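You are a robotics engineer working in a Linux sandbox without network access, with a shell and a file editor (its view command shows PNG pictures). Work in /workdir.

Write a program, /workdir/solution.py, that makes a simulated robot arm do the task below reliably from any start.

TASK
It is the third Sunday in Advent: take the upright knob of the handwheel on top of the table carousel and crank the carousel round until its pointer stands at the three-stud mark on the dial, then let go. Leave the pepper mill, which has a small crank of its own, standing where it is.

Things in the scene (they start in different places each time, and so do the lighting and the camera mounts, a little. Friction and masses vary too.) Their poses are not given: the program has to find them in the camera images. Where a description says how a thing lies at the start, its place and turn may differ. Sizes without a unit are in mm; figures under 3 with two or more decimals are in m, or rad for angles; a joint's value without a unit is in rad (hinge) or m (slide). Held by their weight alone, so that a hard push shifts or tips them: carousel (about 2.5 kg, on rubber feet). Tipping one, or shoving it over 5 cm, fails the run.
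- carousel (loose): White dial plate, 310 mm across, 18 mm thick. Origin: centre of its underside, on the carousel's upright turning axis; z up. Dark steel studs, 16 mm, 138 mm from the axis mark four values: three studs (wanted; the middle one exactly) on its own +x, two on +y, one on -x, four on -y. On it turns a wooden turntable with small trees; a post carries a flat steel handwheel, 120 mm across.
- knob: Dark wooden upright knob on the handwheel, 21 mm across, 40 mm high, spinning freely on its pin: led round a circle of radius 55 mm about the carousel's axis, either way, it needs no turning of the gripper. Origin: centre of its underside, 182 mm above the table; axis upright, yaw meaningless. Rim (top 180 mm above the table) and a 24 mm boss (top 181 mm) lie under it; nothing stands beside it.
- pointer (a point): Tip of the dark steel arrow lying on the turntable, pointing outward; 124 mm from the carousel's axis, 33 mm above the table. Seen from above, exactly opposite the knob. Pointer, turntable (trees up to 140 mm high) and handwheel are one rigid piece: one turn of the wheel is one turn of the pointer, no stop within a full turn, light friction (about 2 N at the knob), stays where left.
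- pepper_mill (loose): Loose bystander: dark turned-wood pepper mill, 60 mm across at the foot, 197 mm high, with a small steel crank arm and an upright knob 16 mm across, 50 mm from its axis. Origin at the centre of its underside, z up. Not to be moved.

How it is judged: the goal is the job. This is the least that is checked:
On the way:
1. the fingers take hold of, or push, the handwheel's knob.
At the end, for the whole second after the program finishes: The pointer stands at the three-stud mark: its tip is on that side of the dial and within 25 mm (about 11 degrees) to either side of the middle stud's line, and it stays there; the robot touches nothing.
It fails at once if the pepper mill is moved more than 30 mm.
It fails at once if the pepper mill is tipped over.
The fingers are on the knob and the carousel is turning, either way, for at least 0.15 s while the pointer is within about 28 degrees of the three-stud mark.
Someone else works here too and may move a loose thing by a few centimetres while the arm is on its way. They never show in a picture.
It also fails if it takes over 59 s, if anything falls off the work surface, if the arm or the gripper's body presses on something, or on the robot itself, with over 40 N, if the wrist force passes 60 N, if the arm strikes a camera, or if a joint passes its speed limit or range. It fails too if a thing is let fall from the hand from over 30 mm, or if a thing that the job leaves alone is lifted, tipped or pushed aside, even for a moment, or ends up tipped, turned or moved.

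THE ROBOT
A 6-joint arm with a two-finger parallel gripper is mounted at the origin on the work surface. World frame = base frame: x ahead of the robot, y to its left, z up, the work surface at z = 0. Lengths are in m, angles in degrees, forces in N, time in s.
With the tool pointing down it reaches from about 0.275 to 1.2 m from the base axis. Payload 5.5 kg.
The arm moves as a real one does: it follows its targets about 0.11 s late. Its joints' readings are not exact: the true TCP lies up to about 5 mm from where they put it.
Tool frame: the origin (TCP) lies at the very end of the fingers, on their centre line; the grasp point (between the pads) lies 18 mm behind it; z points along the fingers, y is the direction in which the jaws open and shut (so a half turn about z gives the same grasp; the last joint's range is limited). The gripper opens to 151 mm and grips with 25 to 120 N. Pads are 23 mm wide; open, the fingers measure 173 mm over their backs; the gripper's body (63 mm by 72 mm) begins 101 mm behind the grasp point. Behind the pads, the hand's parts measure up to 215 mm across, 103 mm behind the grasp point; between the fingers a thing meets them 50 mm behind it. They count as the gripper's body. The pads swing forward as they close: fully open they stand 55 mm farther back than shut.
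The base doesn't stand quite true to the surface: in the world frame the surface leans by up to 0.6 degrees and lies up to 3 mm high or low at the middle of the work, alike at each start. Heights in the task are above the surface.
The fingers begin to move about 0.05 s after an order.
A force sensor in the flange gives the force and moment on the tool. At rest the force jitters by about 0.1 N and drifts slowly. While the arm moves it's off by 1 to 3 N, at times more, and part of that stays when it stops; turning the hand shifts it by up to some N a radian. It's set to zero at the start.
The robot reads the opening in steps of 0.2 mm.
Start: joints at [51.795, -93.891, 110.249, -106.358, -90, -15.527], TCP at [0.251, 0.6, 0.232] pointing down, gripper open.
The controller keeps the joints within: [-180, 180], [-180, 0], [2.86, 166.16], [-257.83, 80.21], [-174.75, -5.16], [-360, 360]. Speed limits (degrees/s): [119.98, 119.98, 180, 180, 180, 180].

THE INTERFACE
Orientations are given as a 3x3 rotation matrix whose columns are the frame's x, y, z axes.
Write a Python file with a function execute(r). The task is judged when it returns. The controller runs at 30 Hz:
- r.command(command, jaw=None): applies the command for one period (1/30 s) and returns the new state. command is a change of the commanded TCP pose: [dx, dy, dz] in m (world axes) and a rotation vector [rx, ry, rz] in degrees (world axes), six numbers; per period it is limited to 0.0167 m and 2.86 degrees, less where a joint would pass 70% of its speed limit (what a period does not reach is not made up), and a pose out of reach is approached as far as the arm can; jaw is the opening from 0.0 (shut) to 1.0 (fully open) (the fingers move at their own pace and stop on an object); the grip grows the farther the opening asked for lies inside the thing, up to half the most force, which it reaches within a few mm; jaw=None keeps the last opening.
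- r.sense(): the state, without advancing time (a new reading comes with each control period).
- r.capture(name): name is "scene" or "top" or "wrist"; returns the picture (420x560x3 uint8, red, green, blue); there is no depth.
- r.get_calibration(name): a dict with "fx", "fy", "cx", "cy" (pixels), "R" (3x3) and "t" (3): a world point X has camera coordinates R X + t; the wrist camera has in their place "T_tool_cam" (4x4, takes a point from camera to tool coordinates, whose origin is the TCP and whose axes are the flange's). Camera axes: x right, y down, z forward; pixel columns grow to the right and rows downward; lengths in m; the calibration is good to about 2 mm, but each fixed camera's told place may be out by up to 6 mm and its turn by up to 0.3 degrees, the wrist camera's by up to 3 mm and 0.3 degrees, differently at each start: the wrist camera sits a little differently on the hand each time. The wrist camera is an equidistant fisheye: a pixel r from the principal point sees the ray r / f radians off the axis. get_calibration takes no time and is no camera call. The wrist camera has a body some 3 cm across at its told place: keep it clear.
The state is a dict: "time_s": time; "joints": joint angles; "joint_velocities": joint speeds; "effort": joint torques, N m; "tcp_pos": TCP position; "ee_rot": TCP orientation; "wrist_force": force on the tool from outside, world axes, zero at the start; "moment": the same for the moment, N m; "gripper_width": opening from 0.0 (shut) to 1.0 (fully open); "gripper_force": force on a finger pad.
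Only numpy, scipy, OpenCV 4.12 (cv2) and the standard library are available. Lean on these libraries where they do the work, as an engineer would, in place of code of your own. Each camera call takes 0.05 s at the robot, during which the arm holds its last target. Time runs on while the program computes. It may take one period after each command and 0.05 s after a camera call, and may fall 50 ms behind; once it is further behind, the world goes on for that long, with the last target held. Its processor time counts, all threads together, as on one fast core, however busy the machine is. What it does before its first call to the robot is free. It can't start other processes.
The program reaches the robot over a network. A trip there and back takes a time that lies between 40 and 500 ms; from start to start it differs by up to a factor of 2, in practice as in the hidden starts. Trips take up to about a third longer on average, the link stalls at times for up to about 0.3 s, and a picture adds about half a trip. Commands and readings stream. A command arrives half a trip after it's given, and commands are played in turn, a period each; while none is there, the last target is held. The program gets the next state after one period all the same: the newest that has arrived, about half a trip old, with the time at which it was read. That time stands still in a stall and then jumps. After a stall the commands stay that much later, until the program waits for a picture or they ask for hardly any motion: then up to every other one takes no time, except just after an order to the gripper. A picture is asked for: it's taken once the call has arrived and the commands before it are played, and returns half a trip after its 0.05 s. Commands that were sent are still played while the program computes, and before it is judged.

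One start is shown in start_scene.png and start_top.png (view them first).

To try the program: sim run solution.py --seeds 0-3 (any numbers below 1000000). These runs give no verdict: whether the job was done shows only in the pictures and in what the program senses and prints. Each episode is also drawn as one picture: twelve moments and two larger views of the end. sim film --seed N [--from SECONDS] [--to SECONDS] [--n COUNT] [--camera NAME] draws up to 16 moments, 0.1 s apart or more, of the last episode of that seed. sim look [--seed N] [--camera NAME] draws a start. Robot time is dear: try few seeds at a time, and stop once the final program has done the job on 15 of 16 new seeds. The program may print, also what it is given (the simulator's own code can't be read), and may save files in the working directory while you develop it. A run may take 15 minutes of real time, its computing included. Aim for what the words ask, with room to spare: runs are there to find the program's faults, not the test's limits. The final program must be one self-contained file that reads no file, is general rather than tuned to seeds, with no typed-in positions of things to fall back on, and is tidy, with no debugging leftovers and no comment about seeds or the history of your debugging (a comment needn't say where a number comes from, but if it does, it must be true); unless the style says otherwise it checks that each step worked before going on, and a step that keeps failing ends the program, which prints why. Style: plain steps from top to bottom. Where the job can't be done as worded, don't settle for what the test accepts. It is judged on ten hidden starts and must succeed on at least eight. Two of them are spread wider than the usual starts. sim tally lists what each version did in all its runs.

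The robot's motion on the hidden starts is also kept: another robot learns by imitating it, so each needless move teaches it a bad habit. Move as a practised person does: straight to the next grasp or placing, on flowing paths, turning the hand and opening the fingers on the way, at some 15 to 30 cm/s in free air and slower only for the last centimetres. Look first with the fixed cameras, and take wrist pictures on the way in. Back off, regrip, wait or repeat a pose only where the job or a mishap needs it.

View /workdir/start_scene.png

View /workdir/start_top.png

```bash
cd /workdir; ls -la; sim --help; sim run --help; sim look --help; sim film --help; python3 -V; nproc
```

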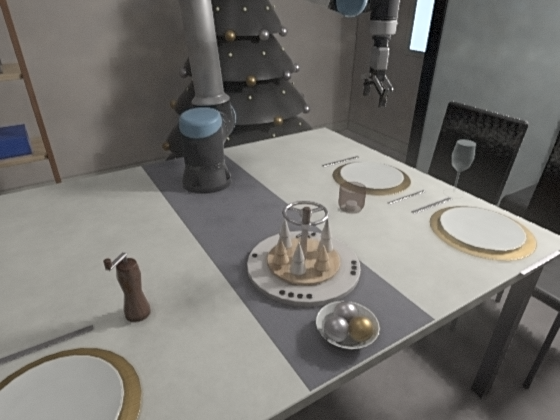

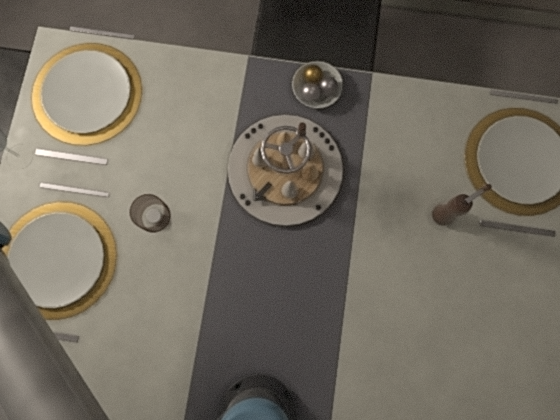

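```text
total 632
drwxr-xr-x  3 agent agent   4096 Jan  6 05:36 .
drwxr-xr-x 23 root  root    4096 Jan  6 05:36 ..
drwxr-xr-x  2 agent agent   4096 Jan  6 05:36 pics
-rw-r--r--  1 agent agent 304056 Jan  1  1970 start_scene.png
-rw-r--r--  1 agent agent 325947 Jan  1  1970 start_top.png
usage: sim [-h] {run,look,film,tally} ...

positional arguments:
  {run,look,film,tally}

options:
  -h, --help            show this help message and exit
usage: sim run [-h] [--seeds SEEDS] [--film] program

positional arguments:
  program

options:
  -h, --help     show this help message and exit
  --seeds SEEDS
  --film
usage: sim look [-h] [--seed SEED] [--camera CAMERA]

options:
  -h, --help       show this help message and exit
  --seed SEED
  --camera CAMERA
usage: sim film [-h] [--seed SEED] [--from START] [--to STOP] [--n N]
                [--camera CAMERA]

options:
  -h, --help       show this help message and exit
  --seed SEED
  --from START
  --to STOP
  --n N
  --camera CAMERA
Python 3.13.15
4
```

```bash
cd /workdir; mkdir -p data; cat > probe.py <<'E'
import numpy as np, pickle, time, os
def execute(r):
    d={}
    s=r.sense(); print(s)
    for n in ("top","scene","wrist"):
        d[n]=r.capture(n); d[n+"_cal"]=r.get_calibration(n); print(n,r.sense()["time_s"])
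    d["s"]=s
    k=len(os.listdir("data"))
    pickle.dump(d,open(f"data/p{k}.pkl","wb"))
    if k==0:
        for n in ("top","scene","wrist"): print(d[n+"_cal"])
E
sim run probe.py --seeds 0-5; ls data pics
```

```text
seed 0: ran (2.47 s)
  peaks (forces smoothed over 0.04 s; joint_speed as a share of its limit): {'wrist_N': 0.03, 'joint_speed': 0.0}
  printed:
    {'time_s': 0.0, 'joints': array([  51.79519276,  -93.89069293,  110.24892416, -106.35809639,
            -90.00012621,  -15.52768122]), 'joint_velocities': array([ 0.07713096, -0.04461391, -0.23521298, -0.05572065, -0.20361383,
           -0.01373579]), 'effort': array([-1.42502047e-01, -3.96129600e+01, -4.73100083e+01, -4.55627684e+00,
            2.20894367e-02,  6.30593116e-03]), 'tcp_pos': array([0.25061534, 0.59975635, 0.23200734]), 'ee_rot': array([[ 3.85537710e-01,  9.22692080e-01,  2.75376734e-07],
           [ 9.22692080e-01, -3.85537710e-01, -3.21176678e-06],
           [-2.85730365e-06,  1.49234514e-06, -1.00000000e+00]]), 'wrist_force': array([0., 0., 0.]), 'moment': array([-6.06161435e-05, -8.52888504e-04,  5.15921126e-04]), 'gripper_force': 0.0, 'gripper_width': 0.9994827586206897}
    top 0.2667
    scene 0.675
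    wrist 1.0417
seed 1: ran (2.29 s)
  peaks (forces smoothed over 0.04 s; joint_speed as a share of its limit): {'wrist_N': 0.03, 'joint_speed': 0.0}
  printed:
    {'time_s': 0.0, 'joints': array([  51.79543345,  -93.89047235,  110.2485885 , -106.35833597,
            -90.00005822,  -15.52704458]), 'joint_velocities': array([-0.04747502,  0.04322462, -0.20863667,  0.01177365,  0.14312572,
            0.14348834]), 'effort': array([-1.39138650e-01, -3.96332984e+01, -4.73023319e+01, -4.55397349e+00,
            3.92285600e-02,  1.45453343e-02]), 'tcp_pos': array([0.25061563, 0.59976174, 0.23200934]), 'ee_rot': array([[ 3.85544087e-01,  9.22689415e-01,  3.17124490e-06],
           [ 9.22689415e-01, -3.85544087e-01,  2.38634079e-06],
           [ 3.42450611e-06,  2.00603452e-06, -1.00000000e+00]]), 'wrist_force': array([0., 0., 0.]), 'moment': array([0.00988546, 0.00658993, 0.00372495]), 'gripper_force': 0.0, 'gripper_width': 0.9994827586206897}
    top 0.225
    scene 0.5583
    wrist 0.9083
seed 2: ran (2.4 s)
  peaks (forces smoothed over 0.04 s; joint_speed as a share of its limit): {'wrist_N': 0.03, 'joint_speed': 0.0}
  printed:
    {'time_s': 0.0, 'joints': array([  51.79575742,  -93.89046411,  110.2487433 , -106.35811884,
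            -90.00032008,  -15.52685148]), 'joint_velocities': array([-0.06994541, -0.06927725,  0.05982039,  0.08428616,  0.05581514,
           -0.14623077]), 'effort': array([-1.42446329e-01, -3.96469702e+01, -4.73106144e+01, -4.55658604e+00,
            2.34967886e-02, -1.10704461e-02]), 'tcp_pos': array([0.25061181, 0.59975966, 0.23200699]), 'ee_rot': array([[ 3.85541979e-01,  9.22690296e-01,  2.65898031e-06],
           [ 9.22690296e-01, -3.85541979e-01, -5.65438547e-06],
           [-4.19209807e-06,  4.63341829e-06, -1.00000000e+00]]), 'wrist_force': array([0., 0., 0.]), 'moment': array([-0.00015175,  0.00143614,  0.00108299]), 'gripper_force': 0.0, 'gripper_width': 0.9994827586206897}
    top 0.2833
    scene 0.6417
    wrist 1.0
seed 3: ran (2.23 s)
  peaks (forces smoothed over 0.04 s; joint_speed as a share of its limit): {'wrist_N': 0.03, 'joint_speed': 0.0}
  printed:
    {'time_s': 0.0, 'joints': array([  51.79552397,  -93.89050742,  110.2485029 , -106.35814619,
            -89.99973428,  -15.5271714 ]), 'joint_velocities': array([-0.09962005,  0.10149115, -0.03504597,  0.12015493, -0.08896444,
           -0.10391572]), 'effort': array([-1.55427673e-01, -3.96699400e+01, -4.73141086e+01, -4.53918536e+00,
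            3.08157861e-02, -2.12229677e-03]), 'tcp_pos': array([0.25061259, 0.59976313, 0.23201033]), 'ee_rot': array([[ 3.85540586e-01,  9.22690878e-01, -2.01767638e-06],
           [ 9.22690878e-01, -3.85540586e-01,  4.93517129e-06],
           [ 3.77574140e-06, -3.76440042e-06, -1.00000000e+00]]), 'wrist_force': array([0., 0., 0.]), 'moment': array([-0.00778228,  0.00121892,  0.00593263]), 'gripper_force': 0.0, 'gripper_width': 0.9994827586206897}
    top 0.225
    scene 0.5167
    wrist 0.85
    {'fx': 475.14501439512213, 'fy': 475.14501439512213, 'cx': 281.7029532876833, 'cy': 212.34303271329009, 'R': array([[ 2.30437788e-02, -9.99728597e-01,  3.42300111e-03],
           [-9.83573340e-01, -2.32842862e-02, -1.79000916e-01],
           [ 1.79032036e-01,  7.58084864e-04, -9.83842953e-01]]), 't': array([-1.41213609e-04,  5.00679939e-01,  1.19920299e+00])}
    {'fx': 394.6762454185025, 'fy': 394.6762454185025, 'cx': 278.5661881887157, 'cy': 208.129148546483, 'R': array([[ 0.51062781,  0.85966689, -0.01523393],
           [ 0.45631647, -0.28597606, -0.84261081],
           [-0.72872116,  0.42330902, -0.53830749]]), 't': array([-0.24436533, -0.14262855,  1.56452714])}
    {'fx': 325.19226210127806, 'fy': 325.19226210127806, 'cx': 278.75980444957145, 'cy': 207.8450214432289, 'T_tool_cam': array([[ 2.53732739e-04, -9.48848759e-01, -3.15730847e-01,
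             8.50043956e-02],
           [ 9.99999621e-01, -2.23797701e-05,  8.70892603e-04,
            -2.46064608e-02],
           [-8.33411349e-04, -3.15730948e-01,  9.48848393e-01,
            -2.21933655e-01],
           [ 0.00000000e+00,  0.00000000e+00,  0.00000000e+00,
             1.00000000e+00]])}
seed 4: ran (2.14 s)
  peaks (forces smoothed over 0.04 s; joint_speed as a share of its limit): {'wrist_N': 0.03, 'joint_speed': 0.0}
  printed:
    {'time_s': 0.0, 'joints': array([  51.79549017,  -93.89046221,  110.24867534, -106.35795319,
            -90.00000801,  -15.52718781]), 'joint_velocities': array([-0.03266835,  0.05412962, -0.10601827, -0.0611583 , -0.1365346 ,
            0.02912659]), 'effort': array([-1.45151215e-01, -3.96590042e+01, -4.73141781e+01, -4.55043537e+00,
            9.62601101e-03, -8.38548995e-03]), 'tcp_pos': array([0.25061259, 0.59975945, 0.23200742]), 'ee_rot': array([[ 3.85540867e-01,  9.22690761e-01, -2.69588626e-06],
           [ 9.22690761e-01, -3.85540867e-01, -3.65137146e-06],
           [-4.40846104e-06, -1.07971643e-06, -1.00000000e+00]]), 'wrist_force': array([0., 0., 0.]), 'moment': array([ 0.00138052, -0.00258202,  0.0120826 ]), 'gripper_force': 0.0, 'gripper_width': 0.9994827586206897}
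    top 0.2167
    scene 0.4667
    wrist 0.775
seed 5: ran (2.39 s)
  peaks (forces smoothed over 0.04 s; joint_speed as a share of its limit): {'wrist_N': 0.03, 'joint_speed': 0.0}
  printed:
    {'time_s': 0.0, 'joints': array([  51.79554211,  -93.89071743,  110.24861275, -106.35851324,
            -89.99996229,  -15.52749024]), 'joint_velocities': array([ 0.03598825,  0.20162962, -0.14261328, -0.14155322,  0.00216701,
           -0.01656891]), 'effort': array([-1.43617053e-01, -3.96874308e+01, -4.73297131e+01, -4.54328668e+00,
            5.46320961e-03,  7.32279136e-03]), 'tcp_pos': array([0.25061445, 0.59976325, 0.23201211]), 'ee_rot': array([[ 3.85535160e-01,  9.22693145e-01,  6.15272186e-06],
           [ 9.22693145e-01, -3.85535160e-01,  8.88170137e-06],
           [ 1.05671756e-05,  2.25286613e-06, -1.00000000e+00]]), 'wrist_force': array([0., 0., 0.]), 'moment': array([-0.01162818, -0.00408976, -0.00099205]), 'gripper_force': 0.0, 'gripper_width': 0.9994827586206897}
    top 0.4333
    scene 0.725
    wrist 1.0083
6 run
data:
p0.pkl
p1.pkl
p2.pkl
p3.pkl
p4.pkl

pics:
```

```bash
cd /workdir; ls data pics; cat > m.py <<'E'
import pickle,glob,cv2,numpy as np
D=[pickle.load(open(f,'rb')) for f in sorted(glob.glob('data/p*.pkl'))]
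cv2.imwrite('a.png',np.vstack([np.hstack([d[n] for n in ('top','scene','wrist')]) for d in D])[...,::-1])
for d in D:
    for n in ('top','scene'):
        c=d[n+'_cal'];print(n,(-c['R'].T@c['t']).round(3),round(c['fx']))
    print(d['wrist_cal']['T_tool_cam'][:3,3])
E
python3 m.py
```

View /workdir/a.png

```text
data:
p0.pkl
p1.pkl
p2.pkl
p3.pkl
p4.pkl

pics:
top [0.278 0.011 1.269] 475
scene [ 1.33  -0.493  0.718] 395
[ 0.0850044  -0.02460646 -0.22193365]
top [0.265 0.027 1.268] 475
scene [ 1.331 -0.478  0.717] 395
[ 0.08500274 -0.02461246 -0.22193307]
top [ 0.271 -0.     1.242] 475
scene [ 1.311 -0.484  0.731] 395
[ 0.08500369 -0.02460405 -0.22193396]
top [0.263 0.022 1.254] 475
scene [ 1.318 -0.496  0.717] 395
[ 0.08500271 -0.02460998 -0.22193334]
top [ 0.254 -0.003  1.267] 475
scene [ 1.328 -0.468  0.718] 395
[ 0.08500413 -0.02460806 -0.22193349]
```

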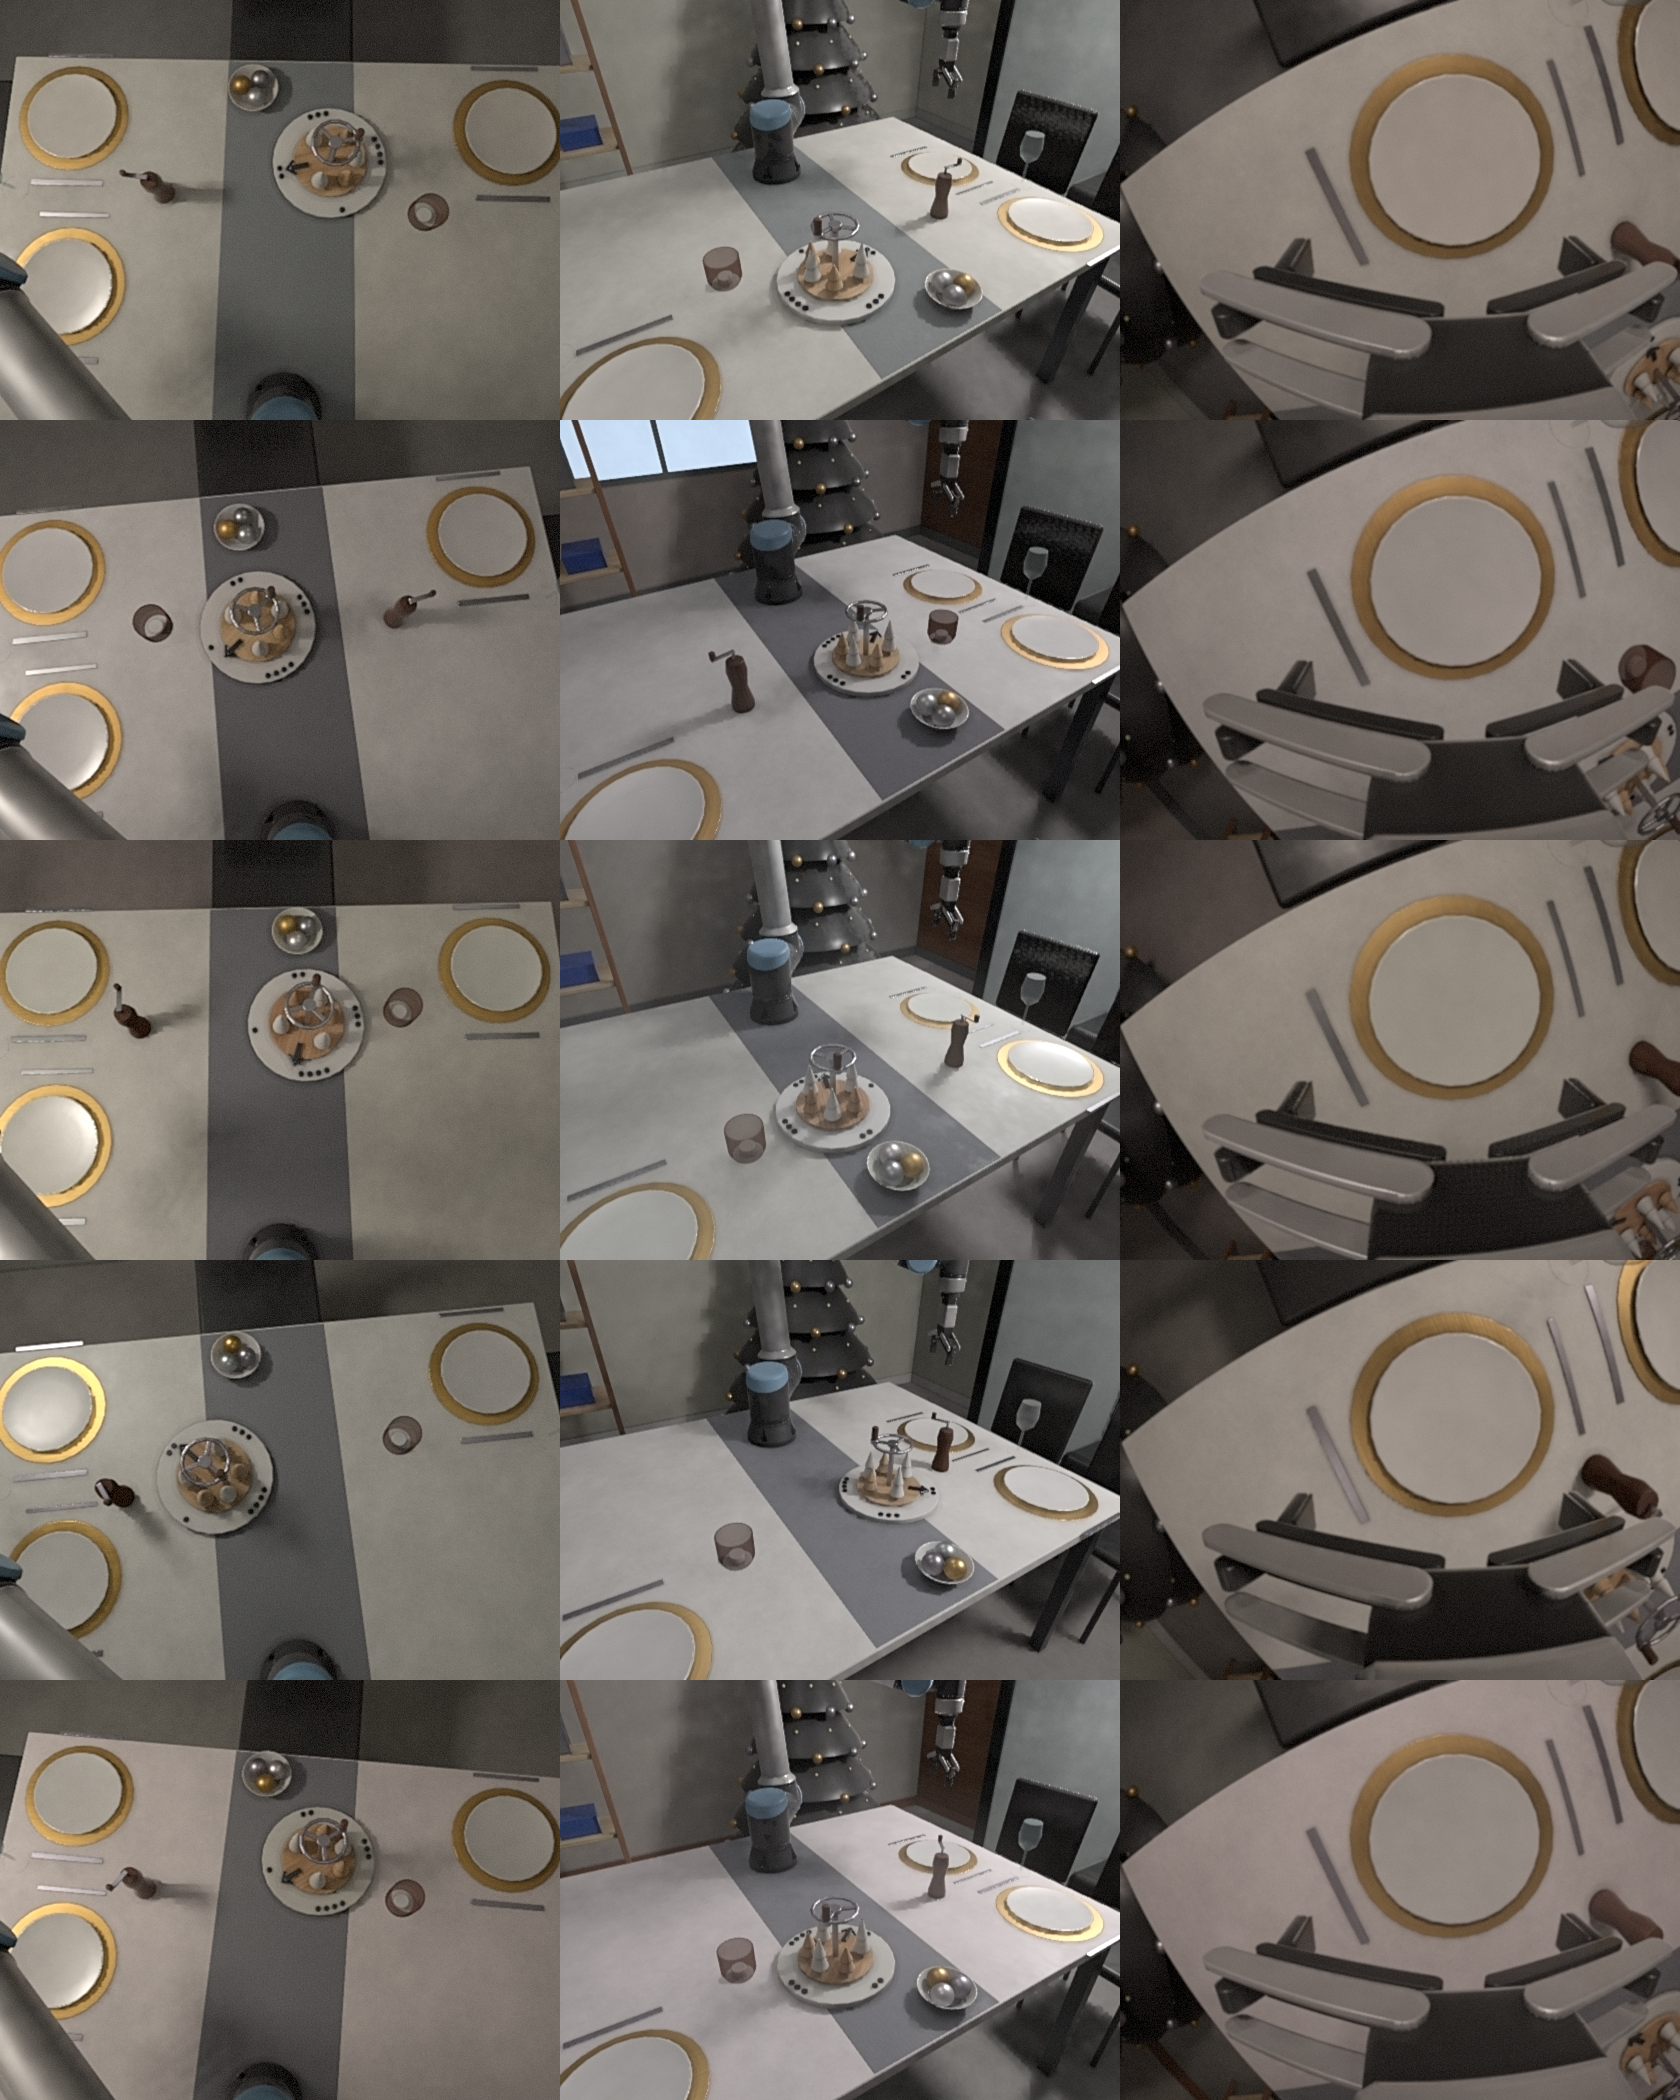

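```bash
cd /workdir; cat > m.py <<'E'
import pickle,glob,cv2,numpy as np
D=[pickle.load(open(f,'rb')) for f in sorted(glob.glob('data/p*.pkl'))]
T=[(332,160),(258,205),(306,182),(215,215),(320,178)];S=[(276,265),(306,228),(273,255),(330,215),(276,265)]
def cr(im,c): return cv2.resize(im[c[1]-70:c[1]+70,c[0]-70:c[0]+70],None,fx=3,fy=3,interpolation=cv2.INTER_CUBIC)
cv2.imwrite('a.png',np.vstack([np.hstack([cr(d[n],c) for d,c in zip(D,C)]) for n,C in (('top',T),('scene',S))])[...,::-1])
E
python3 m.py
```

View /workdir/a.png

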